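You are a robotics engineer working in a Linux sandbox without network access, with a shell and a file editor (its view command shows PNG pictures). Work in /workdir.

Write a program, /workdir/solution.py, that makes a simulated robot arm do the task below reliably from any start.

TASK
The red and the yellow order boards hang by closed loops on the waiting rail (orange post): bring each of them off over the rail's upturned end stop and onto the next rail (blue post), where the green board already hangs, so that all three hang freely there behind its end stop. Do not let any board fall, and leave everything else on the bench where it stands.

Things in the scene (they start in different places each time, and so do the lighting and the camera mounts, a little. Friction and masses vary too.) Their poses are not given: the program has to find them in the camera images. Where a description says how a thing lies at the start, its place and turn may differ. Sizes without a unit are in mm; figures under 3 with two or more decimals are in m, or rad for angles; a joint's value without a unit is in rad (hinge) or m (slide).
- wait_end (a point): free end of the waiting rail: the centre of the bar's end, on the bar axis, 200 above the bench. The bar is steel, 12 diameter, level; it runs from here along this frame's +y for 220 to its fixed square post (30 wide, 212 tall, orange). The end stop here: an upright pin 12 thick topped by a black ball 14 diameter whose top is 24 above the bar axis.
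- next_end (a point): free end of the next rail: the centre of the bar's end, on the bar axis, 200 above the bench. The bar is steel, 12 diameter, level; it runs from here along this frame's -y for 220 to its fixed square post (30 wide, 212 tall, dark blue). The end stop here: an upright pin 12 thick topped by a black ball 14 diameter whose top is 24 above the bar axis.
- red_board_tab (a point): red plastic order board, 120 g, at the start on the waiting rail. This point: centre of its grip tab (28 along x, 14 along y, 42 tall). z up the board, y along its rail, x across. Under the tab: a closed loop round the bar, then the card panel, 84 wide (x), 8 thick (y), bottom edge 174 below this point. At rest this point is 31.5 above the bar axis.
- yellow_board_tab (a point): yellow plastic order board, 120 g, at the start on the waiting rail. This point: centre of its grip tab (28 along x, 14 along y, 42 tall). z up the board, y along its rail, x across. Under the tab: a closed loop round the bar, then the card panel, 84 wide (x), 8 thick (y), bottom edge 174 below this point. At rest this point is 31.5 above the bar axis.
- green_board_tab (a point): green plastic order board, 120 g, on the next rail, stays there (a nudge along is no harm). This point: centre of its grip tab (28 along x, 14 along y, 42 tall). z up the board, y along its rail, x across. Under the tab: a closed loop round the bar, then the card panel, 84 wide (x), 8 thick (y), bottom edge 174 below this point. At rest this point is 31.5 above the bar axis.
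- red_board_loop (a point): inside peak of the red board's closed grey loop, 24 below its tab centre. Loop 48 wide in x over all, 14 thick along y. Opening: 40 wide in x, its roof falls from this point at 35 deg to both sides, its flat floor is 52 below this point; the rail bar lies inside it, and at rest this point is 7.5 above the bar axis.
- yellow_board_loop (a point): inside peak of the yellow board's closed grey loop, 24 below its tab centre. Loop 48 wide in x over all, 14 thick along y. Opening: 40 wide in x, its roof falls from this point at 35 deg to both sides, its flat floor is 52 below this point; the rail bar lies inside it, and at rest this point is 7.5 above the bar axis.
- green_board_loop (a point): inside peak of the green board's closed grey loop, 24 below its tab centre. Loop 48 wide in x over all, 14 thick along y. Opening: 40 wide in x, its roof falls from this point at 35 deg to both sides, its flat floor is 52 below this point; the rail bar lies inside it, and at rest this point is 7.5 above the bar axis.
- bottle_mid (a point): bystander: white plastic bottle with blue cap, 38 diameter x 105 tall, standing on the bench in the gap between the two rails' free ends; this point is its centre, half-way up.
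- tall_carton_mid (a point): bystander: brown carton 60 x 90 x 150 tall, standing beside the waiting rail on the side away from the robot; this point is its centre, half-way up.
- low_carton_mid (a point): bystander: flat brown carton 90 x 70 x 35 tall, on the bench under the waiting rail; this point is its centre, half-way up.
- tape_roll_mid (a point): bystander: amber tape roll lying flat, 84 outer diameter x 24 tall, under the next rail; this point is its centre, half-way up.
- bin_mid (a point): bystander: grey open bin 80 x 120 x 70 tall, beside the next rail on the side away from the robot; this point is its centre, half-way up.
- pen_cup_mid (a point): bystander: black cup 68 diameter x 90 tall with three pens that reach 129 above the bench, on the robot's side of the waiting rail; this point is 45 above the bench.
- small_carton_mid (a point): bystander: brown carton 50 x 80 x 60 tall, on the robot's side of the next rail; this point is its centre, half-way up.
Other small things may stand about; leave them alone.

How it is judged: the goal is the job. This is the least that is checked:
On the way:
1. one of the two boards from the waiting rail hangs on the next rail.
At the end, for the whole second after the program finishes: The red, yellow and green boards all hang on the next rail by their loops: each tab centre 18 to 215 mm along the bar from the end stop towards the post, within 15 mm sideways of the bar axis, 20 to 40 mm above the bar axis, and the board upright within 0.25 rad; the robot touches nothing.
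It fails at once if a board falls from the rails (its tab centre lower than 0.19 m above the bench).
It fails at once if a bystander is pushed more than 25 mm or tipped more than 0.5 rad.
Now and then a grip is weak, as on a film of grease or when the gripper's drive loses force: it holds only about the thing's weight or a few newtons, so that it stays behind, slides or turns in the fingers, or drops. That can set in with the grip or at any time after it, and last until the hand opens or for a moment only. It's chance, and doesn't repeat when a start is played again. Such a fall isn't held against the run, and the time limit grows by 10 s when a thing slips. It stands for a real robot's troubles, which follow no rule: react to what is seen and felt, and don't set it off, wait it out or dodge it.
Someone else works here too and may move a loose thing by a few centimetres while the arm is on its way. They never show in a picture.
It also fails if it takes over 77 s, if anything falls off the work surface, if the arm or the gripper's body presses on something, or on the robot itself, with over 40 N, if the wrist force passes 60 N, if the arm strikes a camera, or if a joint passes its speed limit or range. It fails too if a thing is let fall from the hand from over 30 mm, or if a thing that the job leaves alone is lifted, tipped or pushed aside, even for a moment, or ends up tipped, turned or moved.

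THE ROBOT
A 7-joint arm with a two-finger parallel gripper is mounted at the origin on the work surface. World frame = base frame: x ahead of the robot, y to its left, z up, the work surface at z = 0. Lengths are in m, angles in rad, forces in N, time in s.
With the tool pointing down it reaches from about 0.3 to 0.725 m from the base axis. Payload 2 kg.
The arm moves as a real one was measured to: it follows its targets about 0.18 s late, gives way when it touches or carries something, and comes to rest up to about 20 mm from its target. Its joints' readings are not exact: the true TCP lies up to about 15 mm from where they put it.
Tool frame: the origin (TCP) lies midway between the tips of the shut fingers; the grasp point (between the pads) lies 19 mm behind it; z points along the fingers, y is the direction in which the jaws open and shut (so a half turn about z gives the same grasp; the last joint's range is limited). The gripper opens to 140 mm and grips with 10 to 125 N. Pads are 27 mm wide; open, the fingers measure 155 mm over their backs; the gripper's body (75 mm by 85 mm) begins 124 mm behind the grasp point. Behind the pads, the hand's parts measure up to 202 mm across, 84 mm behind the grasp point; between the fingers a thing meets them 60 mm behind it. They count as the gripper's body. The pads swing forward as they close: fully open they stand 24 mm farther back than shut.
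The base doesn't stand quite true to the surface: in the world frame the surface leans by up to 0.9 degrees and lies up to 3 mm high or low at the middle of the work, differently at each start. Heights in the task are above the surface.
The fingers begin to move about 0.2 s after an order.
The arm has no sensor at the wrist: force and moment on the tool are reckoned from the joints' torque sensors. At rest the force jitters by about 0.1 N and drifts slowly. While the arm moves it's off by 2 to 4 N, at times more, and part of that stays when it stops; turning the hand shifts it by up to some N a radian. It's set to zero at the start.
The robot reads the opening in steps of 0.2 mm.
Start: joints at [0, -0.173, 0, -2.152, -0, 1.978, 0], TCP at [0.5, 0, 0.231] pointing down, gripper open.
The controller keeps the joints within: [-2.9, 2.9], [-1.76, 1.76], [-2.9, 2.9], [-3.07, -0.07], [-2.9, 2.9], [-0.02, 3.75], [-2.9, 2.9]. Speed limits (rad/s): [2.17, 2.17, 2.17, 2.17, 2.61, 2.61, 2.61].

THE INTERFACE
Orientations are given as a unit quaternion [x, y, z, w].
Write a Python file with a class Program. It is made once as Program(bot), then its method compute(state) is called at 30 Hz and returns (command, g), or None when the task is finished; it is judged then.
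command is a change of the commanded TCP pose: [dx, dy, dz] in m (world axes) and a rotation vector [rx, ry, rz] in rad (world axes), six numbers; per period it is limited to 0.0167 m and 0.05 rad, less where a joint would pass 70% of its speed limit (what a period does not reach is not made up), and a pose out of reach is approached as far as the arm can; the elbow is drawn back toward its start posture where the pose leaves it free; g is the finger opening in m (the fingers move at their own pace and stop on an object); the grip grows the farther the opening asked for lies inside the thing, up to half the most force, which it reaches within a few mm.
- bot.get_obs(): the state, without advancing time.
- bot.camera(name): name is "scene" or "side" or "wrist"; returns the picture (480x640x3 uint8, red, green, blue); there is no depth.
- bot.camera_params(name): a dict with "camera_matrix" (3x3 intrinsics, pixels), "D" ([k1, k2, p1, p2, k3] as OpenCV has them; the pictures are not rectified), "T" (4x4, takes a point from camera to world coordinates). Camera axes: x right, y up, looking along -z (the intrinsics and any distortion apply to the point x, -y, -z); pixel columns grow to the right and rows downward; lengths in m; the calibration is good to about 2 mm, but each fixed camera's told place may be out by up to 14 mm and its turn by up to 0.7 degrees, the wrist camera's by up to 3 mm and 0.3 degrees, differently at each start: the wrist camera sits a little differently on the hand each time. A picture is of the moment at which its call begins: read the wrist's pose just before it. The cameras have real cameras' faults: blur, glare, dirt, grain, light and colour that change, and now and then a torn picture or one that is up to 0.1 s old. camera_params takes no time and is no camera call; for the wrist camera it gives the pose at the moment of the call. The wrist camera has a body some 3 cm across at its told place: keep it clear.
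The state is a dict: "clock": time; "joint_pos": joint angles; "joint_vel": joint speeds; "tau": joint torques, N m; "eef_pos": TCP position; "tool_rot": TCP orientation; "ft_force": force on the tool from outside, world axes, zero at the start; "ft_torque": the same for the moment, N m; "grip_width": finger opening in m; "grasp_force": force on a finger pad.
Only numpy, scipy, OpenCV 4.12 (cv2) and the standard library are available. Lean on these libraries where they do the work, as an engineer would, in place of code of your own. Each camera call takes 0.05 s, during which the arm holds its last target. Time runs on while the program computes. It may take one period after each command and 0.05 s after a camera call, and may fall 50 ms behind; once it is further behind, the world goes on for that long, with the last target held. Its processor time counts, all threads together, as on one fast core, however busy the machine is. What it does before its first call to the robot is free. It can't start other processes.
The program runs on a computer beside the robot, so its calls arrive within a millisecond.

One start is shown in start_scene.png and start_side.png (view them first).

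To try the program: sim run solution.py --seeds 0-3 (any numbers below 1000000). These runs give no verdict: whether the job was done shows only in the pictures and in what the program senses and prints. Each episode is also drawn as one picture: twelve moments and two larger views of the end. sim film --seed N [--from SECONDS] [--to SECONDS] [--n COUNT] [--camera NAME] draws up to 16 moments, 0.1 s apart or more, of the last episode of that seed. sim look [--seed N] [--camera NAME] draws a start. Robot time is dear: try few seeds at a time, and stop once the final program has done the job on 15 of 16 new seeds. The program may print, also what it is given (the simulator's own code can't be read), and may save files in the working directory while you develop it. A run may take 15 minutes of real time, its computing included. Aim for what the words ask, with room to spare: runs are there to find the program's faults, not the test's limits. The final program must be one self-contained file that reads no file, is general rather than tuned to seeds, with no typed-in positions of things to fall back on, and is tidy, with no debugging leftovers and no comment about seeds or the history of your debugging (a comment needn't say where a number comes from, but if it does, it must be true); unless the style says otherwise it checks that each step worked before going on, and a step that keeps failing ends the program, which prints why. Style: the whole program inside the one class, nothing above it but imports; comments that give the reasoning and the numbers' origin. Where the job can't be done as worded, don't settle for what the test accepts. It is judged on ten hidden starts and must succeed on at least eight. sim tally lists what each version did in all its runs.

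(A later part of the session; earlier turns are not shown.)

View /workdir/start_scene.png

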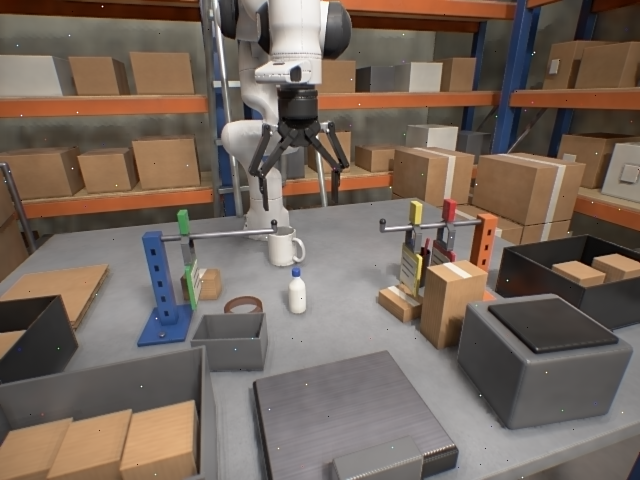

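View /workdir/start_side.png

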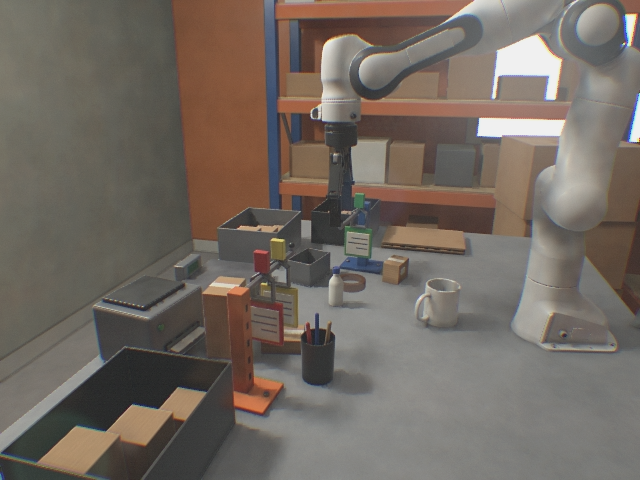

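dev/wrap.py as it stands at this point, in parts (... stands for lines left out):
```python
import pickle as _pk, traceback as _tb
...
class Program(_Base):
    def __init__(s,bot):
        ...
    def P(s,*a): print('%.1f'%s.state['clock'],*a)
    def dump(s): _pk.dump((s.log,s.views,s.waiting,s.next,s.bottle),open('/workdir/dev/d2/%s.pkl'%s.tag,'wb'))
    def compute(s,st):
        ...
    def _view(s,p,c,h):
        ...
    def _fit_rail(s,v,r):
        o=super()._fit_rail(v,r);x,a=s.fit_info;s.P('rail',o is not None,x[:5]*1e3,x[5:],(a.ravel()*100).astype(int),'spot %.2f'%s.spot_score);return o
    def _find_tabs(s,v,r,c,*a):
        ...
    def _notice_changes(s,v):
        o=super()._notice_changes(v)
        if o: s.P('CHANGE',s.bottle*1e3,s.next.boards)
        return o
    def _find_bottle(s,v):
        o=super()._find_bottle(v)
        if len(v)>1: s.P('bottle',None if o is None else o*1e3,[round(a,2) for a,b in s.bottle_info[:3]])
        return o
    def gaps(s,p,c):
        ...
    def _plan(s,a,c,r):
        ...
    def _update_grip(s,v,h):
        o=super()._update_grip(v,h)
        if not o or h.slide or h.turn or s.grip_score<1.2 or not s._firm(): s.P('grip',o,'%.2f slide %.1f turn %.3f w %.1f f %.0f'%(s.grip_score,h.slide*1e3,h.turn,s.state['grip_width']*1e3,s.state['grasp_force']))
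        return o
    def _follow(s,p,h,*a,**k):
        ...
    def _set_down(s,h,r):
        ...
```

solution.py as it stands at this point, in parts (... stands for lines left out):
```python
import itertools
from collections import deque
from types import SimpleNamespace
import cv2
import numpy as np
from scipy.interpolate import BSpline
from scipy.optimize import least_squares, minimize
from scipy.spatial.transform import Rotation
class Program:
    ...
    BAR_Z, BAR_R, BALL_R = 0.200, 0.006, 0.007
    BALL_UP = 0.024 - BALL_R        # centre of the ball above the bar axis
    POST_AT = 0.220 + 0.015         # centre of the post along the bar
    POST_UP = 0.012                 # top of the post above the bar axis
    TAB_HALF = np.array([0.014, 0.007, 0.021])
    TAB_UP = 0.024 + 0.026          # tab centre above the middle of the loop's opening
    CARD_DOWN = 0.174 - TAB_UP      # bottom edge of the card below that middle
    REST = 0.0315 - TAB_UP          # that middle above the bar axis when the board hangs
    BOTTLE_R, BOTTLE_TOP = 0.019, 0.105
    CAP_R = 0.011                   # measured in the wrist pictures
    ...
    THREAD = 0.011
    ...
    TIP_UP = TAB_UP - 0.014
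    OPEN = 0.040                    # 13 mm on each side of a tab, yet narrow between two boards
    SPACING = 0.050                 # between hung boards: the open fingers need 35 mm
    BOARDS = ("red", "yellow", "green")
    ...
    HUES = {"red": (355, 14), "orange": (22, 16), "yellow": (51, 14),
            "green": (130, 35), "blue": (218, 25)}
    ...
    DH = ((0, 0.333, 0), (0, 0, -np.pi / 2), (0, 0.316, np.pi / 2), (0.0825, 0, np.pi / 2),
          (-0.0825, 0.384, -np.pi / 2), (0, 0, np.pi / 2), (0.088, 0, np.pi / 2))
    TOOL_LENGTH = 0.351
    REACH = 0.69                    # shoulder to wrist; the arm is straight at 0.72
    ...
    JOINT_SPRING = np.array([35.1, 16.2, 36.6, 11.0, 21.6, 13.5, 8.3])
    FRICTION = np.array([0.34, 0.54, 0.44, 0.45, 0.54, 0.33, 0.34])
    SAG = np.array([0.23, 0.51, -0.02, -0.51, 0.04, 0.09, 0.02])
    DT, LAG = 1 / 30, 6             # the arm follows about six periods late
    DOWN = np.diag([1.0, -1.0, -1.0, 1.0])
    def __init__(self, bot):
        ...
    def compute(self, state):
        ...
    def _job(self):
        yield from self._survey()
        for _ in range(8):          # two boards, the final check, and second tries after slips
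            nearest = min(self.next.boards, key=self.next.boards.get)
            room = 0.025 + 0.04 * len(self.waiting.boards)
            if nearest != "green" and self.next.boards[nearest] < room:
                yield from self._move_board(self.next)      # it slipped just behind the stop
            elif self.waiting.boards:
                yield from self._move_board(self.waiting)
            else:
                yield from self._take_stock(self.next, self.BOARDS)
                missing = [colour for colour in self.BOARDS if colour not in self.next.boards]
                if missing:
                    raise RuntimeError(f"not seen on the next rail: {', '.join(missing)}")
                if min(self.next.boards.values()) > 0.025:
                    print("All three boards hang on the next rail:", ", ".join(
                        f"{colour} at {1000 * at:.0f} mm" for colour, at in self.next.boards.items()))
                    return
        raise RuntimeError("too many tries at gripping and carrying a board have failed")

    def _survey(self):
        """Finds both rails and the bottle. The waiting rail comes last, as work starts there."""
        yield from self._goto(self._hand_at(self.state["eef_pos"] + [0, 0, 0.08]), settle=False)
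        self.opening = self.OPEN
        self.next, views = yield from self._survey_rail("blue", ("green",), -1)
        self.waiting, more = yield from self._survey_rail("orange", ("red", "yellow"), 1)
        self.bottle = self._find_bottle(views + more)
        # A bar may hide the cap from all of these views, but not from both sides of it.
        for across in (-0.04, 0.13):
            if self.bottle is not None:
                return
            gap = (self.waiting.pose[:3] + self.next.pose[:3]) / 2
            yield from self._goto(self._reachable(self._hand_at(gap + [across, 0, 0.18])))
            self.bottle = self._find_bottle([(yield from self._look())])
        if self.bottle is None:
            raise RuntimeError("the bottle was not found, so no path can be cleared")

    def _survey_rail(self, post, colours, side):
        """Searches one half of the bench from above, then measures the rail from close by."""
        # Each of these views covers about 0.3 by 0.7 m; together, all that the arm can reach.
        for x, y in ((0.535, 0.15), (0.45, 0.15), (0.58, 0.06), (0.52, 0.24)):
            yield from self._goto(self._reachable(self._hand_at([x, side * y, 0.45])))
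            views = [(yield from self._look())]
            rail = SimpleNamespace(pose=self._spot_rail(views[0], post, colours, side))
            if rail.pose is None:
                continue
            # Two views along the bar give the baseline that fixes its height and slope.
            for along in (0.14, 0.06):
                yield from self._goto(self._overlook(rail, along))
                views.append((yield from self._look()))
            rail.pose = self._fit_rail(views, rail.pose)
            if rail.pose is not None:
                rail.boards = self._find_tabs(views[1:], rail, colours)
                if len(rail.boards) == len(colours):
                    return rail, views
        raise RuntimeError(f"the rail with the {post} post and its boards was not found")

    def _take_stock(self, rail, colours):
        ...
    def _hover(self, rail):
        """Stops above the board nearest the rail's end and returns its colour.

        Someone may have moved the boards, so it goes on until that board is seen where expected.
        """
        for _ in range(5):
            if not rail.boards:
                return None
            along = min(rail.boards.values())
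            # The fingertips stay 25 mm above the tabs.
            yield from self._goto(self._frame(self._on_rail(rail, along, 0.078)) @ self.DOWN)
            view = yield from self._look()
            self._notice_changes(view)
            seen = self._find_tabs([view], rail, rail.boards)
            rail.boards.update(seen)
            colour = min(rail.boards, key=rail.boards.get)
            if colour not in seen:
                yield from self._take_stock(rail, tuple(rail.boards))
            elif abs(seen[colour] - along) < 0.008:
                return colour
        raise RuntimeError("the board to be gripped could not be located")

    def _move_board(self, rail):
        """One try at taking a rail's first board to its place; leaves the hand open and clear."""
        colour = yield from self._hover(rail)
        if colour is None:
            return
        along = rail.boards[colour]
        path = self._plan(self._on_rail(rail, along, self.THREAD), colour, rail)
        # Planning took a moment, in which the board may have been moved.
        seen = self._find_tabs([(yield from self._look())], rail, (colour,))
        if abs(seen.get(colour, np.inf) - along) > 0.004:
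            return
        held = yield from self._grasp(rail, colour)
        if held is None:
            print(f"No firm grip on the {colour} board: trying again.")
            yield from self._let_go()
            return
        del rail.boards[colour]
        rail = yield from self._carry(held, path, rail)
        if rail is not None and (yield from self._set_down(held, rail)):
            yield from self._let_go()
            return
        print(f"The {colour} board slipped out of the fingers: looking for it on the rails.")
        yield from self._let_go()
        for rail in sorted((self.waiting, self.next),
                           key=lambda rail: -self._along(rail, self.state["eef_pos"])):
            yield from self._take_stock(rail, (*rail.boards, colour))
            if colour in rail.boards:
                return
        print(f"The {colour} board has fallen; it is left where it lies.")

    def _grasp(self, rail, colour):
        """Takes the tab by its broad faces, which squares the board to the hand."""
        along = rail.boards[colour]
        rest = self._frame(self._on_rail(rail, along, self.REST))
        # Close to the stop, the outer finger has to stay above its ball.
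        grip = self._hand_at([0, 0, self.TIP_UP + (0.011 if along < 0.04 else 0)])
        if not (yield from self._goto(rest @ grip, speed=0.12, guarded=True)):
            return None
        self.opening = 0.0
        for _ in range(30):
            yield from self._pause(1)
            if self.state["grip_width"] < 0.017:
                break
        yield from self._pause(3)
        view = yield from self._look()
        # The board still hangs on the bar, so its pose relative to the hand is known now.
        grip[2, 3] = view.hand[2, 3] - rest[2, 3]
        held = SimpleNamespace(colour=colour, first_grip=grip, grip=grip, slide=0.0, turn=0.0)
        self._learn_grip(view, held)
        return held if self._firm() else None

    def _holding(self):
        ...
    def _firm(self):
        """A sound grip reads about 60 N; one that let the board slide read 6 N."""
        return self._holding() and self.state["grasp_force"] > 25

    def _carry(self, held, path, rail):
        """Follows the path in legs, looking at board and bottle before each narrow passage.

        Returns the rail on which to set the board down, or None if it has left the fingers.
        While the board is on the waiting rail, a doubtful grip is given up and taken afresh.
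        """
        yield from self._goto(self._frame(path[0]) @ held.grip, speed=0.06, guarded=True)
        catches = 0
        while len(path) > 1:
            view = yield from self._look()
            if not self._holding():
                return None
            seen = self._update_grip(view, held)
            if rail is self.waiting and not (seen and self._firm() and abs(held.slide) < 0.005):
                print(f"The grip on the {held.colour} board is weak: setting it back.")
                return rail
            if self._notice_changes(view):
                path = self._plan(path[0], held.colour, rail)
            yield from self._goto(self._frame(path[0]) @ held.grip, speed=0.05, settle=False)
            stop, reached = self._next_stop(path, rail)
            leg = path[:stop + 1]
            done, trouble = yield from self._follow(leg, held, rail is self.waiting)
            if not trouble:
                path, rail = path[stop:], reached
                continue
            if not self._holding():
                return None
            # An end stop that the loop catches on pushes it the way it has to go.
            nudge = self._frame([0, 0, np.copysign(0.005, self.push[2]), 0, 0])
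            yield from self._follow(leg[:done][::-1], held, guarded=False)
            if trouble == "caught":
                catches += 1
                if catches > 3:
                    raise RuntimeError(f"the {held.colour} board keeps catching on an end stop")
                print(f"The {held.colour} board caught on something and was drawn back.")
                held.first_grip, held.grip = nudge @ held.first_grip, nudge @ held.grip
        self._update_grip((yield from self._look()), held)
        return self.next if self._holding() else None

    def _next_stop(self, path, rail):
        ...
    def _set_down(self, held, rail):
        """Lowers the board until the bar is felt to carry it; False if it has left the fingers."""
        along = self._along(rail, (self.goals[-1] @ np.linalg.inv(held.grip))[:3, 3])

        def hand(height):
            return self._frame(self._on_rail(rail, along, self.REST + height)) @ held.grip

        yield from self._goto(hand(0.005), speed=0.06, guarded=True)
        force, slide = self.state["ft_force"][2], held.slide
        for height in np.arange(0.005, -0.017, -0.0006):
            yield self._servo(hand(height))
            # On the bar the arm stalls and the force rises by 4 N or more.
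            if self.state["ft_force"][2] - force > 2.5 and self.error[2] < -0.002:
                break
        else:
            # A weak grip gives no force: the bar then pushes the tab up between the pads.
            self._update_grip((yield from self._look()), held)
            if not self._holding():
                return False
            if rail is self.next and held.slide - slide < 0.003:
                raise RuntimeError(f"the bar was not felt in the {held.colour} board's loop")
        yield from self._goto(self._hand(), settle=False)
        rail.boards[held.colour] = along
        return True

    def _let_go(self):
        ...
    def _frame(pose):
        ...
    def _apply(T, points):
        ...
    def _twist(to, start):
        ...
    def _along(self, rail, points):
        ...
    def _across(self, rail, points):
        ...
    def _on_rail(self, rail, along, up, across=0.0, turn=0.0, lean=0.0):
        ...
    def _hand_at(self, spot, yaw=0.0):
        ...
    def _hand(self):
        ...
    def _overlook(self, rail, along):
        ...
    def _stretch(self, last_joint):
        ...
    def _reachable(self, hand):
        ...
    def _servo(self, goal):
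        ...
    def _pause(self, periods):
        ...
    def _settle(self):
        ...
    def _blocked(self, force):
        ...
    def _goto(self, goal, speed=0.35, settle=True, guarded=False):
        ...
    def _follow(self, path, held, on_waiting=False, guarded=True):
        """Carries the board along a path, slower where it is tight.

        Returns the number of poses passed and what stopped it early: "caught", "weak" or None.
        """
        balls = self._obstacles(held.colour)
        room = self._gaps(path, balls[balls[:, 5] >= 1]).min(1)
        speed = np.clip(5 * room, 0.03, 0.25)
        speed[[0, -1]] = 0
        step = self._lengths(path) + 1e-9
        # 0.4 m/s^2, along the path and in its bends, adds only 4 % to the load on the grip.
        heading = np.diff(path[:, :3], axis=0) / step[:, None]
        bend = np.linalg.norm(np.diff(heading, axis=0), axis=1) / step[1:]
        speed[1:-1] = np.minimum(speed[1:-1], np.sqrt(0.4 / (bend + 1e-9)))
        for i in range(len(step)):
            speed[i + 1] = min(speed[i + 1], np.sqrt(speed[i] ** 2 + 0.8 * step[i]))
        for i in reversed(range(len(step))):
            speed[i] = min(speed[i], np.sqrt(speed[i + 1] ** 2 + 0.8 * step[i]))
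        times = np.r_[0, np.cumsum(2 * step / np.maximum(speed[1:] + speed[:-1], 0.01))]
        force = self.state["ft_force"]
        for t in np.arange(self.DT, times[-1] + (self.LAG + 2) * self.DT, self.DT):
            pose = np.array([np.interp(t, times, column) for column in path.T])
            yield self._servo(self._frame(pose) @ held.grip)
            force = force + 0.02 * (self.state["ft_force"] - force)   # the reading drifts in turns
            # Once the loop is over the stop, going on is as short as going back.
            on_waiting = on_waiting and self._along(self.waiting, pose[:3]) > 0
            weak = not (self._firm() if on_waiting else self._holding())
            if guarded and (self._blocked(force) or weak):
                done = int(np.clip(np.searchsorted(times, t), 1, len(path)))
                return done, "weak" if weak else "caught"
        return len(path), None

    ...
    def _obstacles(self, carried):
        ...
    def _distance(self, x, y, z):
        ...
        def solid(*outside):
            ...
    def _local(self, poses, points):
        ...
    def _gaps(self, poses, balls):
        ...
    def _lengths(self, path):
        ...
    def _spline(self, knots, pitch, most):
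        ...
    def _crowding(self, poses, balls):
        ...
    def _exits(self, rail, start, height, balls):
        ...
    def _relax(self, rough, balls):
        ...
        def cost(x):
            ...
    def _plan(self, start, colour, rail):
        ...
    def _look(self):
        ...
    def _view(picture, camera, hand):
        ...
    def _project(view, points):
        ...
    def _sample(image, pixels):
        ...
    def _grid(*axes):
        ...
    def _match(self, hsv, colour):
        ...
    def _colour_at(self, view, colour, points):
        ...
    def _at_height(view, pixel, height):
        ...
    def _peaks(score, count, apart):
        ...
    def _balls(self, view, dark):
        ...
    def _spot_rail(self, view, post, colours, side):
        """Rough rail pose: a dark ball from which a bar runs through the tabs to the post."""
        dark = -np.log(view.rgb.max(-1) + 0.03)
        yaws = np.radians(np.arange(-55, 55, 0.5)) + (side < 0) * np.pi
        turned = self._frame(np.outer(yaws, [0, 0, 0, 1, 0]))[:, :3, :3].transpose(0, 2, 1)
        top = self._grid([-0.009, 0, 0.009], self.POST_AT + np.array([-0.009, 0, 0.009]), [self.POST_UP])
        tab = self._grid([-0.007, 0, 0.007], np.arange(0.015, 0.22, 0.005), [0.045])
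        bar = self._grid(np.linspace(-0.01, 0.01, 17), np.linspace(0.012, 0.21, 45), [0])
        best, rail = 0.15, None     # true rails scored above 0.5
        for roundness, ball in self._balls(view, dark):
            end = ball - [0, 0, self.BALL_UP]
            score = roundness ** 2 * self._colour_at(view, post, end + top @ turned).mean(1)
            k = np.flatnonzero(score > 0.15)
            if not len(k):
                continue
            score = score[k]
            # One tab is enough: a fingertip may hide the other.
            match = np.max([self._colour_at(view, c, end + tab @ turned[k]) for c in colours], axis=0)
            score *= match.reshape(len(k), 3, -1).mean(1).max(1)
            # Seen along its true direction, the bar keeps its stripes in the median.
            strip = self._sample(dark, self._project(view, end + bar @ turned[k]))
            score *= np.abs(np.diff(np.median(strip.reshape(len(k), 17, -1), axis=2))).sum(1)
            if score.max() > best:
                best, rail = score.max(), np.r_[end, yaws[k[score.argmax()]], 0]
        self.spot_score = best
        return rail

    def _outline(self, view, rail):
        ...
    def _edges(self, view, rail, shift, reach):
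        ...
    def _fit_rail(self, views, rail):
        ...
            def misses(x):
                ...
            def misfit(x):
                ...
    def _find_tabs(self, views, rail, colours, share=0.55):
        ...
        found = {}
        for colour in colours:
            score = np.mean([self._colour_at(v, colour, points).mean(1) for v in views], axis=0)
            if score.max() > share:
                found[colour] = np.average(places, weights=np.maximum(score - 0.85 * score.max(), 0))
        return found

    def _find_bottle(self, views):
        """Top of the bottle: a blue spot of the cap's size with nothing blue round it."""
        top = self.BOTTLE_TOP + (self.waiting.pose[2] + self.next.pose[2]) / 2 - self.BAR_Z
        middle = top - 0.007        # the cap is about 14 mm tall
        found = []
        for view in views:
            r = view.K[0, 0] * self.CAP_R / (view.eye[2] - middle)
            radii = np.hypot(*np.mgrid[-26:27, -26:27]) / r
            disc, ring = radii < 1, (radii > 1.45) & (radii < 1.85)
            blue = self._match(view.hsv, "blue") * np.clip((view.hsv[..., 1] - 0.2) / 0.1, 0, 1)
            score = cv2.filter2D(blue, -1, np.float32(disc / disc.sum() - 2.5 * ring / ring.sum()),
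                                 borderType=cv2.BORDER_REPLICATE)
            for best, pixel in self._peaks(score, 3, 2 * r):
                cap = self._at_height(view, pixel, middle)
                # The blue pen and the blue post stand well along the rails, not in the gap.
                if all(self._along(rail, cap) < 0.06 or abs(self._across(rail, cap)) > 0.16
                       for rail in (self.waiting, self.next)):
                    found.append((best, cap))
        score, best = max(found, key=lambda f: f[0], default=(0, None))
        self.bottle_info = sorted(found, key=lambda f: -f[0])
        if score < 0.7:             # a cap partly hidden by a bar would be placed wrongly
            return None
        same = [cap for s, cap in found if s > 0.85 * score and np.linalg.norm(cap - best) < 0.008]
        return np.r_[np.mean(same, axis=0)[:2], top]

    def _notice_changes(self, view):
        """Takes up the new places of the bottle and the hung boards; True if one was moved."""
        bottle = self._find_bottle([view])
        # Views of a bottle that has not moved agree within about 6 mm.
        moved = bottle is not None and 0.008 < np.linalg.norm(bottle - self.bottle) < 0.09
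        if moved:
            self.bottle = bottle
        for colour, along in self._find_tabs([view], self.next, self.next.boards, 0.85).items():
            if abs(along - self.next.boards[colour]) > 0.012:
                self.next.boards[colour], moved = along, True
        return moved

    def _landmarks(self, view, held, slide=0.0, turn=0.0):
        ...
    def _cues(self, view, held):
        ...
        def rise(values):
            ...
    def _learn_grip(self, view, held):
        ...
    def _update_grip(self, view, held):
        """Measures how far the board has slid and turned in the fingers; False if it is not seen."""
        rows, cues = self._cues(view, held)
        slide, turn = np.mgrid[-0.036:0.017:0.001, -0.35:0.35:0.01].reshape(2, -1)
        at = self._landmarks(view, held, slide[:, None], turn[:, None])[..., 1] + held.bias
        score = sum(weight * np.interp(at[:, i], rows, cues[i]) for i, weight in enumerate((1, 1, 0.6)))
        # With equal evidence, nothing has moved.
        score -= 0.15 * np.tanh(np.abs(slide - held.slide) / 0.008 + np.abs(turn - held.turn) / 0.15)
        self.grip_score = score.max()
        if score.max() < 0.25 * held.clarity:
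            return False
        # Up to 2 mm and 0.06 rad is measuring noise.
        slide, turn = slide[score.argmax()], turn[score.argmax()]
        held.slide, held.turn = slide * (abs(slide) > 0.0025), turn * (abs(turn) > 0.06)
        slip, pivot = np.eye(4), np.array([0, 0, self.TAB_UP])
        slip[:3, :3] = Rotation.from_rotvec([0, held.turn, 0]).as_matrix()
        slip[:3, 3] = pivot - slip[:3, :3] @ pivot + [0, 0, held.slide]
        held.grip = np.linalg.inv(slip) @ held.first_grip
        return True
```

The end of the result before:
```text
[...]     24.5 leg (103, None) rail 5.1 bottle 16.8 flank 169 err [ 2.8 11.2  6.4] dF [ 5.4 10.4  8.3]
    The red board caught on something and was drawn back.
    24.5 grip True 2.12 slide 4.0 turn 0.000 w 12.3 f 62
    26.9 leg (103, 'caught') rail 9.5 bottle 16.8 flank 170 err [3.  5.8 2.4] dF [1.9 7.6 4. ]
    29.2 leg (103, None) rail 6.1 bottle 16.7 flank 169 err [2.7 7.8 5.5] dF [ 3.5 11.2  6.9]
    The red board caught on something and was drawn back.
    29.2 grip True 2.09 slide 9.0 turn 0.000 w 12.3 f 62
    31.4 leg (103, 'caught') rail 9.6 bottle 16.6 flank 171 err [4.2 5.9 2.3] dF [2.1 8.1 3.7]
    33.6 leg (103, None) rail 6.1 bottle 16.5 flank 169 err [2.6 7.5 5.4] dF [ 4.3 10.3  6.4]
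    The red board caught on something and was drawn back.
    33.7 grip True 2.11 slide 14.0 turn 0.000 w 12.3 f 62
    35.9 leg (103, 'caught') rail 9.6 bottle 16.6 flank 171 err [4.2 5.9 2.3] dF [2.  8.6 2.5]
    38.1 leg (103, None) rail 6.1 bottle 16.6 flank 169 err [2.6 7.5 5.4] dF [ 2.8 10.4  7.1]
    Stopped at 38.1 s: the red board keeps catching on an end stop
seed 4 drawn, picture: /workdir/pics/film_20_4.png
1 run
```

```bash
cd /workdir && python3 - <<'E'
s=open('solution.py').read()
s=s.replace('''            nudge = self._frame([0, 0, np.copysign(0.005, self.push[2]), 0, 0])
''','''            nudge = np.copysign(0.005, self.push[2])
''').replace('''                held.first_grip, held.grip = nudge @ held.first_grip, nudge @ held.grip
''','''                held.trim += nudge
''').replace('grip=grip, slide=0.0, turn=0.0)','grip=grip, slide=0, turn=0, trim=0)')
s=s.replace('''        self.grip_score = score.max()
        if score.max() < 0.25 * held.clarity:
            return False
        # Up to 2 mm and 0.06 rad is measuring noise.
        slide, turn = slide[score.argmax()], turn[score.argmax()]
        held.slide, held.turn = slide * (abs(slide) > 0.0025), turn * (abs(turn) > 0.06)
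''','''        self.grip_score = score.max()
        seen = score.max() > 0.25 * held.clarity
        if seen:                    # up to 2 mm and 0.06 rad is measuring noise
            slide, turn = slide[score.argmax()], turn[score.argmax()]
            held.slide, held.turn = slide * (abs(slide) > 0.0025), turn * (abs(turn) > 0.06)
''').replace('''+ [0, 0, held.slide]
        held.grip = np.linalg.inv(slip) @ held.first_grip
        return True''','''+ [0, 0, held.slide - held.trim]
        held.grip = np.linalg.inv(slip) @ held.first_grip
        return seen''')
s=s.replace('''                done = int(np.clip(np.searchsorted(times, t), 1, len(path)))
''','''                done = max(1, np.searchsorted(times, t - (self.LAG + 3) * self.DT))
''').replace('self.next.boards, 0.85)','self.next.boards, 0.7)')
s=s.replace("np.arange(0.005, -0.017, -0.0006)","np.arange(0.005, -0.02, -0.0006)")
open('solution.py','w').write(s)
E
for k in B; do cat solution.py dev/wrap.py dev/inj$k.py > dev/dbg$k.py; done; sim run dev/dbgB.py --seeds 4
```

```text
seed 4: ran (63.66 s, 0.72 s of it while the program computed)
  peaks (forces smoothed over 0.04 s; joint_speed as a share of its limit): {'wrist_N': 8.33, 'joint_speed': 0.5}
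  printed:
    tag 1.17836
    5.4 rail True [ 463.8  -57.7  203.3 2962.5   25.7] [-0.4 -0.1 -0.5 -0.   0.9  0.1] [100  91 100  79  95  91] spot 1.82
    5.4 tabs {'green': 181.4}
    10.8 rail True [532.3 143.5 205.7  41.1 -13.7] [-2.1  1.5  1.  -0.8  0.6 -0.3] [100 100 100  75 100 100] spot 0.87
    10.8 tabs {'red': 68.0, 'yellow': 159.5}
    10.8 bottle [544.1 -32.9 109.5] [0.9, 0.88, 0.83]
    12.5 CHANGE [546.2 -36.5 102.5] {'green': np.float64(0.18142630755400138)}
    12.5 tabs {'red': 68.2, 'yellow': 160.0}
    12.5 plan rail 8.1 bottle 16.3 flank 35 lean -0.00 0.00 z 0.28
    12.9 tabs {'red': 68.4}
    20.2 leg (165, None) rail 8.1 bottle 67.0 flank 35 err [4.6 2.9 2.6] dF [3.6 3.7 2.1]
    22.4 leg (np.int64(96), 'caught') rail 10.6 bottle 16.8 flank 165 err [2.2 6.3 2.1] dF [2.2 7.8 2.7]
    24.4 leg (96, None) rail 8.0 bottle 16.6 flank 166 err [ 2.8 13.2  3.8] dF [ 4.2 11.1  4.4]
    The red board caught on something and was drawn back.
    27.4 INJECT
    27.7 leg (np.int64(117), 'weak') rail -2.5 bottle 16.7 flank 167 err [2.8 2.2 2.4] dF [2.8 4.  3.5]
    The red board slipped out of the fingers: looking for it on the rails.
    30.0 tabs {'green': 182.6, 'red': 29.7}
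    31.6 tabs {'green': 179.7, 'red': 29.7}
    31.6 plan rail 8.8 bottle 51.9 flank 273 lean -0.00 -0.00 z 0.22
    31.8 tabs {'red': 29.7}
    37.6 leg (40, None) rail 8.2 bottle 52.8 flank 273 err [0.8 1.9 1.1] dF [1.9 2.7 1.6]
    40.0 down at 120: lowest -2.0
    43.7 tabs {'yellow': 159.8}
    43.7 plan rail 8.3 bottle 16.6 flank 30 lean -0.01 0.00 z 0.29
    44.0 tabs {'yellow': 159.6}
    50.3 leg (34, None) rail 9.0 bottle 205.8 flank 29 err [1.4 0.8 1.3] dF [3.4 3.1 3. ]
    50.3 CHANGE [544.5 -31.6 109.5] {'green': np.float64(0.17970458977590573), 'red': np.float64(0.12000000000000001)}
    50.3 plan rail 8.1 bottle 13.9 flank 44 lean -0.01 0.00 z 0.29
    54.2 leg (189, None) rail 7.8 bottle 47.9 flank 44 err [5.8 4.1 2.8] dF [2.6 2.5 2.9]
    57.4 leg (109, None) rail 7.0 bottle 14.3 flank 201 err [2.  3.5 2.3] dF [2.3 2.5 3.7]
    59.6 down at 60: lowest -0.7
    62.2 tabs {'red': 124.1, 'yellow': 63.4, 'green': 183.1}
    All three boards hang on the next rail: red at 124 mm, yellow at 63 mm, green at 183 mm
seed 4 drawn, picture: /workdir/pics/film_21_4.png
1 run
```

```bash
cd /workdir && python3 - <<'E'
import re
s=open('solution.py').read()
def rep(a,b):
    global s
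    assert a in s,a
    s=s.replace(a,b)
s=re.sub(r'        self\.(spot_score|fit_info|bottle_info|grip_score) = .*\n','',s)
rep('''                if missing:
                    raise RuntimeError(f"not seen on the next rail: {', '.join(missing)}")
                if min(''','''                if missing:
                    yield from self._take_stock(self.waiting, missing)
                    if not self.waiting.boards:
                        raise RuntimeError(f"not seen on either rail: {', '.join(missing)}")
                elif min(''')
rep('''        self.bottle = self._find_bottle(views + more)
''','''        views += more
        self.bottle = self._find_bottle(views)
''')
rep('''            self.bottle = self._find_bottle([(yield from self._look())])
''','''            views.append((yield from self._look()))
            self.bottle = self._find_bottle(views, 0.55 if across < 0 else 0.35)
''')
rep('''        for across in (-0.04, 0.13):''','''        for across, share in ((-0.04, 0.6), (0.13, 0.35)):''')
rep('0.55 if across < 0 else 0.35','share')
rep('''    def _find_bottle(self, views):
        """Top of the bottle: a blue spot of the cap's size with nothing blue round it."""
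''','''    def _find_bottle(self, views, share=0.7):
        """Top of the bottle: a blue spot of the cap's size with nothing blue round it.

        A cap partly hidden by a bar is placed a few mm off, so a good share of it must show.
        """
''')
rep("        if score < 0.7:             # a cap partly hidden by a bar would be placed wrongly\n","        if score < share:\n")
rep('''        for _ in range(5):
            if not rail.boards:''','''        confirmed = False
        for _ in range(5):
            if not rail.boards:''')
rep('''            if colour not in seen:
                yield from self._take_stock(rail, tuple(rail.boards))
            elif abs(seen[colour] - along) < 0.008:
''','''            if colour not in seen and not confirmed:
                # Behind a finger, or behind dirt on the lens: another viewpoint settles it.
                yield from self._take_stock(rail, tuple(rail.boards))
                confirmed = True
            elif abs(rail.boards[colour] - along) < 0.008:
''')
rep('seen.get(colour, np.inf)','seen.get(colour, along)')
rep('"""A sound grip reads about 60 N; one that let the board slide read 6 N."""','"""A sound grip reads about 60 N, one whose drive has lost force under 10 N."""')
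rep('# true rails scored above 0.5','# true rails score 0.3 to 1.8')
open('solution.py','w').write(s)
w=open('dev/wrap.py').read()
w=w.replace("o=super()._fit_rail(v,r);x,a=s.fit_info;s.P('rail',o is not None,x[:5]*1e3,x[5:],(a.ravel()*100).astype(int),'spot %.2f'%s.spot_score)","o=super()._fit_rail(v,r);s.P('rail',None if o is None else o*1e3)")
w=w.replace("def _find_bottle(s,v):\n        o=super()._find_bottle(v)","def _find_bottle(s,v,*a):\n        o=super()._find_bottle(v,*a)").replace(",[round(a,2) for a,b in s.bottle_info[:3]]","")
w=w.replace(" or s.grip_score<1.2","").replace("'%.2f slide","'slide").replace("s.grip_score,","")
open('dev/wrap.py','w').write(w)
E
cat solution.py; awk 'length>105' solution.py | wc -l
```

```text
import itertools
from collections import deque
from types import SimpleNamespace

import cv2
import numpy as np
from scipy.interpolate import BSpline
from scipy.optimize import least_squares, minimize
from scipy.spatial.transform import Rotation


class Program:
    """Moves the red and the yellow board from the waiting rail to the next rail.

    All measuring is done with the wrist camera, close to where the hand will work, so that the
    errors of the joint readings and of the camera's mount largely cancel.

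    A pose is (x, y, z, yaw, pitch). A rail's pose has its origin at the free end of the bar and
    +y towards the post; a board's pose has its origin in the middle of the loop's opening.
    The steps of the job are generators that yield one command per control period.
    """

    # Sizes from the task description (m).
    BAR_Z, BAR_R, BALL_R = 0.200, 0.006, 0.007
    BALL_UP = 0.024 - BALL_R        # centre of the ball above the bar axis
    POST_AT = 0.220 + 0.015         # centre of the post along the bar
    POST_UP = 0.012                 # top of the post above the bar axis
    TAB_HALF = np.array([0.014, 0.007, 0.021])
    TAB_UP = 0.024 + 0.026          # tab centre above the middle of the loop's opening
    CARD_DOWN = 0.174 - TAB_UP      # bottom edge of the card below that middle
    REST = 0.0315 - TAB_UP          # that middle above the bar axis when the board hangs
    BOTTLE_R, BOTTLE_TOP = 0.019, 0.105
    CAP_R = 0.011                   # measured in the wrist pictures

    # Bar end and stop reach from -6 to +24 mm about the axis: with its middle at +11 mm the
    # 52 mm opening passes them with about 9 mm to spare above and below.
    THREAD = 0.011
    # Fingertips 14 mm below the tab centre: 35 mm of tab in the pads, 11 mm above the bar.
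    TIP_UP = TAB_UP - 0.014
    OPEN = 0.040                    # 13 mm on each side of a tab, yet narrow between two boards
    SPACING = 0.050                 # between hung boards: the open fingers need 35 mm

    BOARDS = ("red", "yellow", "green")

    # Hue and half width (degrees) in the white-balanced wrist pictures.
    HUES = {"red": (355, 14), "orange": (22, 16), "yellow": (51, 14),
            "green": (130, 35), "blue": (218, 25)}

    # Modified DH table (a, d, alpha) of the arm; it reproduces eef_pos from joint_pos.
    DH = ((0, 0.333, 0), (0, 0, -np.pi / 2), (0, 0.316, np.pi / 2), (0.0825, 0, np.pi / 2),
          (-0.0825, 0.384, -np.pi / 2), (0, 0, np.pi / 2), (0.088, 0, np.pi / 2))
    TOOL_LENGTH = 0.351
    REACH = 0.69                    # shoulder to wrist; the arm is straight at 0.72
    # Spring-and-friction model fitted to a recorded free motion (only the ratios matter).
    JOINT_SPRING = np.array([35.1, 16.2, 36.6, 11.0, 21.6, 13.5, 8.3])
    FRICTION = np.array([0.34, 0.54, 0.44, 0.45, 0.54, 0.33, 0.34])
    SAG = np.array([0.23, 0.51, -0.02, -0.51, 0.04, 0.09, 0.02])
    DT, LAG = 1 / 30, 6             # the arm follows about six periods late
    DOWN = np.diag([1.0, -1.0, -1.0, 1.0])

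    def __init__(self, bot):
        self.bot = bot
        self.state = bot.get_obs()
        self.goals = deque([self._hand()] * (self.LAG + 1), self.LAG + 1)
        self.error, self.integral, self.offset = np.zeros((3, 6))
        self.opening = self.state["grip_width"]
        self.push = np.zeros(3)
        # A rail has a pose and boards: {colour: distance from the bar's end}.
        self.waiting = self.next = self.bottle = None
        self.steps = self._job()

    def compute(self, state):
        self.state = state
        try:
            return next(self.steps), self.opening
        except StopIteration:
            return None
        except RuntimeError as reason:
            print(f"Stopped at {state['clock']:.1f} s: {reason}")
            return None

    # ------------------------------------------------------------------ the job

    def _job(self):
        yield from self._survey()
        for _ in range(8):          # two boards, the final check, and second tries after slips
            nearest = min(self.next.boards, key=self.next.boards.get)
            room = 0.025 + 0.04 * len(self.waiting.boards)
            if nearest != "green" and self.next.boards[nearest] < room:
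                yield from self._move_board(self.next)      # it slipped just behind the stop
            elif self.waiting.boards:
                yield from self._move_board(self.waiting)
            else:
                yield from self._take_stock(self.next, self.BOARDS)
                missing = [colour for colour in self.BOARDS if colour not in self.next.boards]
                if missing:
                    yield from self._take_stock(self.waiting, missing)
                    if not self.waiting.boards:
                        raise RuntimeError(f"not seen on either rail: {', '.join(missing)}")
                elif min(self.next.boards.values()) > 0.025:
                    print("All three boards hang on the next rail:", ", ".join(
                        f"{colour} at {1000 * at:.0f} mm" for colour, at in self.next.boards.items()))
                    return
        raise RuntimeError("too many tries at gripping and carrying a board have failed")

    def _survey(self):
        """Finds both rails and the bottle. The waiting rail comes last, as work starts there."""
        yield from self._goto(self._hand_at(self.state["eef_pos"] + [0, 0, 0.08]), settle=False)
        self.opening = self.OPEN
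        self.next, views = yield from self._survey_rail("blue", ("green",), -1)
        self.waiting, more = yield from self._survey_rail("orange", ("red", "yellow"), 1)
        views += more
        self.bottle = self._find_bottle(views)
        # A bar may hide the cap from all of these views, but not from both sides of it.
        for across, share in ((-0.04, 0.6), (0.13, 0.35)):
            if self.bottle is not None:
                return
            gap = (self.waiting.pose[:3] + self.next.pose[:3]) / 2
            yield from self._goto(self._reachable(self._hand_at(gap + [across, 0, 0.18])))
            views.append((yield from self._look()))
            self.bottle = self._find_bottle(views, share)
        if self.bottle is None:
            raise RuntimeError("the bottle was not found, so no path can be cleared")

    def _survey_rail(self, post, colours, side):
        """Searches one half of the bench from above, then measures the rail from close by."""
        # Each of these views covers about 0.3 by 0.7 m; together, all that the arm can reach.
        for x, y in ((0.535, 0.15), (0.45, 0.15), (0.58, 0.06), (0.52, 0.24)):
            yield from self._goto(self._reachable(self._hand_at([x, side * y, 0.45])))
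            views = [(yield from self._look())]
            rail = SimpleNamespace(pose=self._spot_rail(views[0], post, colours, side))
            if rail.pose is None:
                continue
            # Two views along the bar give the baseline that fixes its height and slope.
            for along in (0.14, 0.06):
                yield from self._goto(self._overlook(rail, along))
                views.append((yield from self._look()))
            rail.pose = self._fit_rail(views, rail.pose)
            if rail.pose is not None:
                rail.boards = self._find_tabs(views[1:], rail, colours)
                if len(rail.boards) == len(colours):
                    return rail, views
        raise RuntimeError(f"the rail with the {post} post and its boards was not found")

    def _take_stock(self, rail, colours):
        """Looks afresh at which of these boards hang on a rail; twice if one seems to be gone."""
        rail.boards = {}
        for along in (0.10, 0.05):
            yield from self._goto(self._overlook(rail, along))
            rail.boards.update(self._find_tabs([(yield from self._look())], rail, colours))
            if len(rail.boards) == len(colours):
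                break

    def _hover(self, rail):
        """Stops above the board nearest the rail's end and returns its colour.

        Someone may have moved the boards, so it goes on until that board is seen where expected.
        """
        confirmed = False
        for _ in range(5):
            if not rail.boards:
                return None
            along = min(rail.boards.values())
            # The fingertips stay 25 mm above the tabs.
            yield from self._goto(self._frame(self._on_rail(rail, along, 0.078)) @ self.DOWN)
            view = yield from self._look()
            self._notice_changes(view)
            seen = self._find_tabs([view], rail, rail.boards)
            rail.boards.update(seen)
            colour = min(rail.boards, key=rail.boards.get)
            if colour not in seen and not confirmed:
                # Behind a finger, or behind dirt on the lens: another viewpoint settles it.
                yield from self._take_stock(rail, tuple(rail.boards))
                confirmed = True
            elif abs(rail.boards[colour] - along) < 0.008:
                return colour
        raise RuntimeError("the board to be gripped could not be located")

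    def _move_board(self, rail):
        """One try at taking a rail's first board to its place; leaves the hand open and clear."""
        colour = yield from self._hover(rail)
        if colour is None:
            return
        along = rail.boards[colour]
        path = self._plan(self._on_rail(rail, along, self.THREAD), colour, rail)
        # Planning took a moment, in which the board may have been moved.
        seen = self._find_tabs([(yield from self._look())], rail, (colour,))
        if abs(seen.get(colour, along) - along) > 0.004:
            return
        held = yield from self._grasp(rail, colour)
        if held is None:
            print(f"No firm grip on the {colour} board: trying again.")
            yield from self._let_go()
            return
        del rail.boards[colour]
        rail = yield from self._carry(held, path, rail)
        if rail is not None and (yield from self._set_down(held, rail)):
            yield from self._let_go()
            return
        print(f"The {colour} board slipped out of the fingers: looking for it on the rails.")
        yield from self._let_go()
        for rail in sorted((self.waiting, self.next),
                           key=lambda rail: -self._along(rail, self.state["eef_pos"])):
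            yield from self._take_stock(rail, (*rail.boards, colour))
            if colour in rail.boards:
                return
        print(f"The {colour} board has fallen; it is left where it lies.")

    def _grasp(self, rail, colour):
        """Takes the tab by its broad faces, which squares the board to the hand."""
        along = rail.boards[colour]
        rest = self._frame(self._on_rail(rail, along, self.REST))
        # Close to the stop, the outer finger has to stay above its ball.
        grip = self._hand_at([0, 0, self.TIP_UP + (0.011 if along < 0.04 else 0)])
        if not (yield from self._goto(rest @ grip, speed=0.12, guarded=True)):
            return None
        self.opening = 0.0
        for _ in range(30):
            yield from self._pause(1)
            if self.state["grip_width"] < 0.017:
                break
        yield from self._pause(3)
        view = yield from self._look()
        # The board still hangs on the bar, so its pose relative to the hand is known now.
        grip[2, 3] = view.hand[2, 3] - rest[2, 3]
        held = SimpleNamespace(colour=colour, first_grip=grip, grip=grip, slide=0, turn=0, trim=0)
        self._learn_grip(view, held)
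        return held if self._firm() else None

    def _holding(self):
        return abs(self.state["grip_width"] - 2 * self.TAB_HALF[1]) < 0.005

    def _firm(self):
        """A sound grip reads about 60 N, one whose drive has lost force under 10 N."""
        return self._holding() and self.state["grasp_force"] > 25

    def _carry(self, held, path, rail):
        """Follows the path in legs, looking at board and bottle before each narrow passage.

        Returns the rail on which to set the board down, or None if it has left the fingers.
        While the board is on the waiting rail, a doubtful grip is given up and taken afresh.
        """
        yield from self._goto(self._frame(path[0]) @ held.grip, speed=0.06, guarded=True)
        catches = 0
        while len(path) > 1:
            view = yield from self._look()
            if not self._holding():
                return None
            seen = self._update_grip(view, held)
            if rail is self.waiting and not (seen and self._firm() and abs(held.slide) < 0.005):
                print(f"The grip on the {held.colour} board is weak: setting it back.")
                return rail
            if self._notice_changes(view):
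                path = self._plan(path[0], held.colour, rail)
            yield from self._goto(self._frame(path[0]) @ held.grip, speed=0.05, settle=False)
            stop, reached = self._next_stop(path, rail)
            leg = path[:stop + 1]
            done, trouble = yield from self._follow(leg, held, rail is self.waiting)
            if not trouble:
                path, rail = path[stop:], reached
                continue
            if not self._holding():
                return None
            # An end stop that the loop catches on pushes it the way it has to go.
            nudge = np.copysign(0.005, self.push[2])
            yield from self._follow(leg[:done][::-1], held, guarded=False)
            if trouble == "caught":
                catches += 1
                if catches > 3:
                    raise RuntimeError(f"the {held.colour} board keeps catching on an end stop")
                print(f"The {held.colour} board caught on something and was drawn back.")
                held.trim += nudge
        self._update_grip((yield from self._look()), held)
        return self.next if self._holding() else None

    def _next_stop(self, path, rail):
        """Index of the next place to look, and the rail the board is on there (or None)."""
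        if rail is not self.waiting:
            return len(path) - 1, self.next
        along = self._along(rail, path[:, :3])
        if along[0] > 0.09:         # a long slide first: look again 50 mm before the stop
            return int(np.argmax(along < 0.05)), rail
        # The last point before the board comes down to the next rail's stop.
        return int(np.flatnonzero(path[:, 2] > path[:, 2].max() - 0.008)[-1]), None

    def _set_down(self, held, rail):
        """Lowers the board until the bar is felt to carry it; False if it has left the fingers."""
        along = self._along(rail, (self.goals[-1] @ np.linalg.inv(held.grip))[:3, 3])

        def hand(height):
            return self._frame(self._on_rail(rail, along, self.REST + height)) @ held.grip

        yield from self._goto(hand(0.005), speed=0.06, guarded=True)
        force, slide = self.state["ft_force"][2], held.slide
        for height in np.arange(0.005, -0.02, -0.0006):
< truncated lines 296-669 >
...w(picture, camera, hand):
        rgb = cv2.GaussianBlur(picture, (0, 0), 0.7).astype(np.float32)
        # Above the fingers (row 250) the picture is mostly grey bench, which sets the white.
        grey = np.median(rgb[:250:4, ::4].reshape(-1, 3), axis=0) + 1
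        rgb *= grey.mean() / grey / 255
        return SimpleNamespace(rgb=rgb, hsv=cv2.cvtColor(rgb, cv2.COLOR_RGB2HSV), hand=hand,
                               level=grey.mean() / 255, K=camera["camera_matrix"], D=camera["D"],
                               eye=camera["T"][:3, 3], axes=camera["T"][:3, :3] * [1, -1, -1])

    @staticmethod
    def _project(view, points):
        """Pixels of world points. The wrist lens has the first radial term only."""
        seen = (points - view.eye) @ view.axes
        flat = seen[..., :2] / seen[..., 2:]
        flat *= 1 + view.D[0] * (flat * flat).sum(-1, keepdims=True)
        return flat * np.diag(view.K)[:2] + view.K[:2, 2]

    @staticmethod
    def _sample(image, pixels):
        grid = pixels.reshape(len(pixels), -1, 2).astype(np.float32)
        return cv2.remap(image, grid, None, cv2.INTER_LINEAR).reshape(pixels.shape[:-1] + image.shape[2:])

    @staticmethod
    def _grid(*axes):
        return np.stack(np.meshgrid(*axes, indexing="ij"), -1).reshape(-1, 3)

    def _match(self, hsv, colour):
        """How well HSV values match a colour, 0 to 1. Glare leaves as little as 0.25 saturation."""
        hue, width = self.HUES[colour]
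        if colour in ("orange", "yellow"):      # overexposure clips red first, which raises the hue
            hue = hue + 12 * np.clip((hsv[..., 2] - 0.85) / 0.15, 0, 1)
        off = np.abs((hsv[..., 0] - hue + 180) % 360 - 180)
        return (np.clip((width - off) / 4 + 0.5, 0, 1) * np.clip((hsv[..., 1] - 0.15) / 0.12, 0, 1)
                * (hsv[..., 2] > 0.1))

    def _colour_at(self, view, colour, points):
        pixels = self._project(view, points)
        return self._match(cv2.cvtColor(
            self._sample(view.rgb, pixels.reshape(len(pixels), -1, 2)), cv2.COLOR_RGB2HSV),
            colour).reshape(points.shape[:-1])

    @staticmethod
    def _at_height(view, pixel, height):
        ray = view.axes @ np.append(cv2.undistortPoints(np.float32([[pixel]]), view.K, view.D), 1)
        return view.eye + ray * (height - view.eye[2]) / ray[2]

    @staticmethod
    def _peaks(score, count, apart):
        score = cv2.GaussianBlur(score, (0, 0), 1)
        for _ in range(count):
            _, best, _, pixel = cv2.minMaxLoc(score)
            cv2.circle(score, pixel, int(apart), -1, -1)
            yield best, pixel

    def _balls(self, view, dark):
        """The 16 roundest dark spots of an end stop's size, as (roundness, centre)."""
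        height = self.BAR_Z + self.BALL_UP
        r = view.K[0, 0] * self.BALL_R / (view.eye[2] - height)
        pad = int(r) + 4
        wide = cv2.copyMakeBorder(dark, pad, pad, pad, pad, cv2.BORDER_REPLICATE)
        score = np.zeros_like(dark)
        for turn in np.arange(16) * np.pi / 8:
            (u, v), (p, q) = np.rint(np.outer([r - 2, r + 2], [np.cos(turn), np.sin(turn)])).astype(int) + pad
            # Each direction's vote is capped, so that a strong corner cannot pass for a disc.
            score += np.clip((wide[v:v + 480, u:u + 640] - wide[q:q + 480, p:p + 640]) / 0.3, -1, 1) / 16
        return [(best, self._at_height(view, pixel, height)) for best, pixel in self._peaks(score, 16, 1.5 * r)]

    def _spot_rail(self, view, post, colours, side):
        """Rough rail pose: a dark ball from which a bar runs through the tabs to the post."""
        dark = -np.log(view.rgb.max(-1) + 0.03)
        yaws = np.radians(np.arange(-55, 55, 0.5)) + (side < 0) * np.pi
        turned = self._frame(np.outer(yaws, [0, 0, 0, 1, 0]))[:, :3, :3].transpose(0, 2, 1)
        top = self._grid([-0.009, 0, 0.009], self.POST_AT + np.array([-0.009, 0, 0.009]), [self.POST_UP])
        tab = self._grid([-0.007, 0, 0.007], np.arange(0.015, 0.22, 0.005), [0.045])
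        bar = self._grid(np.linspace(-0.01, 0.01, 17), np.linspace(0.012, 0.21, 45), [0])
        best, rail = 0.15, None     # true rails score 0.3 to 1.8
        for roundness, ball in self._balls(view, dark):
            end = ball - [0, 0, self.BALL_UP]
            score = roundness ** 2 * self._colour_at(view, post, end + top @ turned).mean(1)
            k = np.flatnonzero(score > 0.15)
            if not len(k):
                continue
            score = score[k]
            # One tab is enough: a fingertip may hide the other.
            match = np.max([self._colour_at(view, c, end + tab @ turned[k]) for c in colours], axis=0)
            score *= match.reshape(len(k), 3, -1).mean(1).max(1)
            # Seen along its true direction, the bar keeps its stripes in the median.
            strip = self._sample(dark, self._project(view, end + bar @ turned[k]))
            score *= np.abs(np.diff(np.median(strip.reshape(len(k), 17, -1), axis=2))).sum(1)
            if score.max() > best:
                best, rail = score.max(), np.r_[end, yaws[k[score.argmax()]], 0]
        return rail

    def _outline(self, view, rail):
        """24 points round the ball and 24 round the post's top, with their outward normals."""
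        T = self._frame(rail)
        ball = self._apply(T, [0, 0, self.BALL_UP])
        sight = (ball - view.eye) / np.linalg.norm(ball - view.eye)
        across = np.cross(sight, [0, 1, 0]) / np.hypot(sight[0], sight[2])
        turns = np.arange(24)[:, None] * np.pi / 12
        rim = np.cos(turns) * across + np.sin(turns) * np.cross(sight, across)
        sides = np.repeat([[1, 0, 0], [-1, 0, 0], [0, 1, 0], [0, -1, 0]], 6, axis=0)
        spread = np.tile(np.linspace(-0.011, 0.011, 6), 4)[:, None] * sides[:, [1, 0, 2]]
        top = self._apply(T, [0, self.POST_AT, self.POST_UP] + 0.015 * sides + spread)
        return np.vstack([ball + self.BALL_R * rim, top]), np.vstack([rim, sides @ T[:3, :3].T])

    def _edges(self, view, rail, shift, reach):
        """Picture edges within reach (pixels) of the outline: places, normals and weights."""
        points, normals = self._outline(view, rail)
        at = self._project(view, points)
        out = self._project(view, points + 0.001 * normals) - at
        out /= np.linalg.norm(out, axis=1, keepdims=True)
        at += shift
        steps = np.arange(-reach - 1, reach + 1.01, 0.25)
        profile = self._sample(view.rgb, at[:, None] + out[:, None] * steps[:, None])
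        change, steps = profile[:, 8:] - profile[:, :-8], steps[4:-4]
        strength = np.linalg.norm(change, axis=2)
        strength[:24] = np.maximum(change[:24].sum(2), 0) / np.sqrt(3)   # the ball is the darker side
        k = (strength * np.exp(-0.35 * (steps / reach) ** 2)).argmax(1)
        peak = strength[np.arange(48), k]
        crest = (np.abs(steps - steps[k, None]) <= 1) * (np.maximum(strength - 0.7 * peak[:, None], 0) + 1e-9)
        inside = ((at > 6) & (at < [634, 474])).all(1) & (np.abs(steps[k]) < reach)
        return (at + out * (crest @ steps / crest.sum(1))[:, None], out,
                np.minimum(peak / (0.3 * view.level), 1) * inside)

    def _fit_rail(self, views, rail):
        """Fits the rail to the outlines of ball and post in all views; None if they disagree.

        Their known distance gives the height. Each view may shift by a pixel or two, for the
        joint readings' errors, and the bar may slope by about the bench's lean.
        """
        x = np.r_[rail, np.zeros(2 * len(views))]
        for reach in (12, 8, 5, 3, 2.5):
            edges = [self._edges(v, x[:5], shift, reach) for v, shift in zip(views, x[5:].reshape(-1, 2))]

            def misses(x):
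                return np.array([((self._project(v, self._outline(v, x[:5])[0]) + shift - at) * out).sum(1)
                                 for v, shift, (at, out, _) in zip(views, x[5:].reshape(-1, 2), edges)])

            def misfit(x):
                miss = misses(x) * weights
                return np.r_[(miss / np.hypot(1, 4 * miss / reach)).ravel(), x[5:] / 1.5, x[4] / 0.02]

            weights = np.array([edge[2] for edge in edges])
            scale = np.r_[0.001, 0.001, 0.001, 0.004, 0.01, np.ones(2 * len(views))]
            x = least_squares(misfit, x, x_scale=scale, max_nfev=4).x
        agree = ((np.abs(misses(x)) < 1.5) & (weights > 0.3)).reshape(len(views), 2, 24).mean(2)
        if (np.sort(agree, axis=0)[-2] < 0.3).any() or abs(x[2] - self.BAR_Z) > 0.03:
            return None
        return x[:5]

    def _find_tabs(self, views, rail, colours, share=0.55):
        """Places along the rail at which a tab's whole volume is seen in its colour."""
        places = np.arange(0.005, 0.222, 0.001)
        body = self._grid(*(np.linspace(-h, h, n) for h, n in zip(self.TAB_HALF, (5, 5, 3))))
        points = self._apply(self._frame(rail.pose),
                             body + [0, 0, self.REST + self.TAB_UP] + places[:, None, None] * [0, 1, 0])
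        found = {}
        for colour in colours:
            score = np.mean([self._colour_at(v, colour, points).mean(1) for v in views], axis=0)
            if score.max() > share:
                found[colour] = np.average(places, weights=np.maximum(score - 0.85 * score.max(), 0))
        return found

    def _find_bottle(self, views, share=0.7):
        """Top of the bottle: a blue spot of the cap's size with nothing blue round it.

        A cap partly hidden by a bar is placed a few mm off, so a good share of it must show.
        """
        top = self.BOTTLE_TOP + (self.waiting.pose[2] + self.next.pose[2]) / 2 - self.BAR_Z
        middle = top - 0.007        # the cap is about 14 mm tall
        found = []
        for view in views:
            r = view.K[0, 0] * self.CAP_R / (view.eye[2] - middle)
            radii = np.hypot(*np.mgrid[-26:27, -26:27]) / r
            disc, ring = radii < 1, (radii > 1.45) & (radii < 1.85)
            blue = self._match(view.hsv, "blue") * np.clip((view.hsv[..., 1] - 0.2) / 0.1, 0, 1)
            score = cv2.filter2D(blue, -1, np.float32(disc / disc.sum() - 2.5 * ring / ring.sum()),
                                 borderType=cv2.BORDER_REPLICATE)
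            for best, pixel in self._peaks(score, 3, 2 * r):
                cap = self._at_height(view, pixel, middle)
                # The blue pen and the blue post stand well along the rails, not in the gap.
                if all(self._along(rail, cap) < 0.06 or abs(self._across(rail, cap)) > 0.16
                       for rail in (self.waiting, self.next)):
                    found.append((best, cap))
        score, best = max(found, key=lambda f: f[0], default=(0, None))
        if score < share:
            return None
        same = [cap for s, cap in found if s > 0.85 * score and np.linalg.norm(cap - best) < 0.008]
        return np.r_[np.mean(same, axis=0)[:2], top]

    def _notice_changes(self, view):
        """Takes up the new places of the bottle and the hung boards; True if one was moved."""
        bottle = self._find_bottle([view])
        # Views of a bottle that has not moved agree within about 6 mm.
        moved = bottle is not None and 0.008 < np.linalg.norm(bottle - self.bottle) < 0.09
        if moved:
            self.bottle = bottle
        for colour, along in self._find_tabs([view], self.next, self.next.boards, 0.7).items():
            if abs(along - self.next.boards[colour]) > 0.012:
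                self.next.boards[colour], moved = along, True
        return moved

    def _landmarks(self, view, held, slide=0.0, turn=0.0):
        """Pixels of the held tab's far top edge, its near bottom edge, and the card's near corner.

        The board may have slid up along the fingers and turned about the middle of its tab.
        """
        x = np.array([self.TAB_HALF[0], -self.TAB_HALF[0], -0.042])
        z = np.array([self.TAB_HALF[2], -self.TAB_HALF[2], -0.174])
        c, s = np.cos(turn), np.sin(turn)
        points = np.stack(np.broadcast_arrays(c * x + s * z, 0, c * z - s * x + self.TAB_UP + slide), -1)
        return self._project(view, self._apply(view.hand @ np.linalg.inv(held.first_grip), points))

    def _cues(self, view, held):
        """Picture rows along the gap between the pads, and each landmark's evidence in them."""
        (u0, v0), _, (u1, v1) = self._landmarks(view, held)
        rows = np.arange(v1 - 70, v0 + 50, 0.5)
        columns = np.interp(rows, [v1, v0], [u1, u0])[:, None] + np.arange(-7, 8)
        rgb = self._sample(view.rgb, np.stack(np.broadcast_arrays(columns, rows[:, None]), -1))
        hsv = cv2.cvtColor(rgb, cv2.COLOR_RGB2HSV)

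        def rise(values):
            return np.convolve(np.pad(values, (5, 6), "edge"), np.repeat([1, -1], 6) / 6, "valid")

        onset = rise(np.sort(self._match(hsv, held.colour), axis=1)[:, -5:].mean(1))
        # The tab's top can lie in the fingers' shadow, with little of its colour left. Its far
        # edge is therefore taken as a change of any kind at which even a faint colour ends.
        fade = -rise(self._match(hsv * [1, 2, 1], held.colour).mean(1))
        change = np.linalg.norm([rise(c) for c in np.log(rgb.mean(1) + 0.03).T], axis=0)
        edge = np.tanh(change / 0.5) * (0.4 + 0.6 * np.maximum(fade, 0))
        return rows, np.array([edge, onset, onset])

    def _learn_grip(self, view, held):
        """Notes where the landmarks really show, which takes out the camera mount's error."""
        rows, cues = self._cues(view, held)
        expected = self._landmarks(view, held)[:, 1]
        cues = cues * (np.abs(rows - expected[:, None]) < 11)     # 3 mm and 0.3 degrees make 9 rows
        held.bias = rows[cues.argmax(1)] - expected
        held.clarity = cues.max(1).sum()

    def _update_grip(self, view, held):
        """Measures how far the board has slid and turned in the fingers; False if it is not seen."""
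        rows, cues = self._cues(view, held)
        slide, turn = np.mgrid[-0.036:0.017:0.001, -0.35:0.35:0.01].reshape(2, -1)
        at = self._landmarks(view, held, slide[:, None], turn[:, None])[..., 1] + held.bias
        score = sum(weight * np.interp(at[:, i], rows, cues[i]) for i, weight in enumerate((1, 1, 0.6)))
        # With equal evidence, nothing has moved.
        score -= 0.15 * np.tanh(np.abs(slide - held.slide) / 0.008 + np.abs(turn - held.turn) / 0.15)
        seen = score.max() > 0.25 * held.clarity
        if seen:                    # up to 2 mm and 0.06 rad is measuring noise
            slide, turn = slide[score.argmax()], turn[score.argmax()]
            held.slide, held.turn = slide * (abs(slide) > 0.0025), turn * (abs(turn) > 0.06)
        slip, pivot = np.eye(4), np.array([0, 0, self.TAB_UP])
        slip[:3, :3] = Rotation.from_rotvec([0, held.turn, 0]).as_matrix()
        slip[:3, 3] = pivot - slip[:3, :3] @ pivot + [0, 0, held.slide - held.trim]
        held.grip = np.linalg.inv(slip) @ held.first_grip
        return seen
10
```

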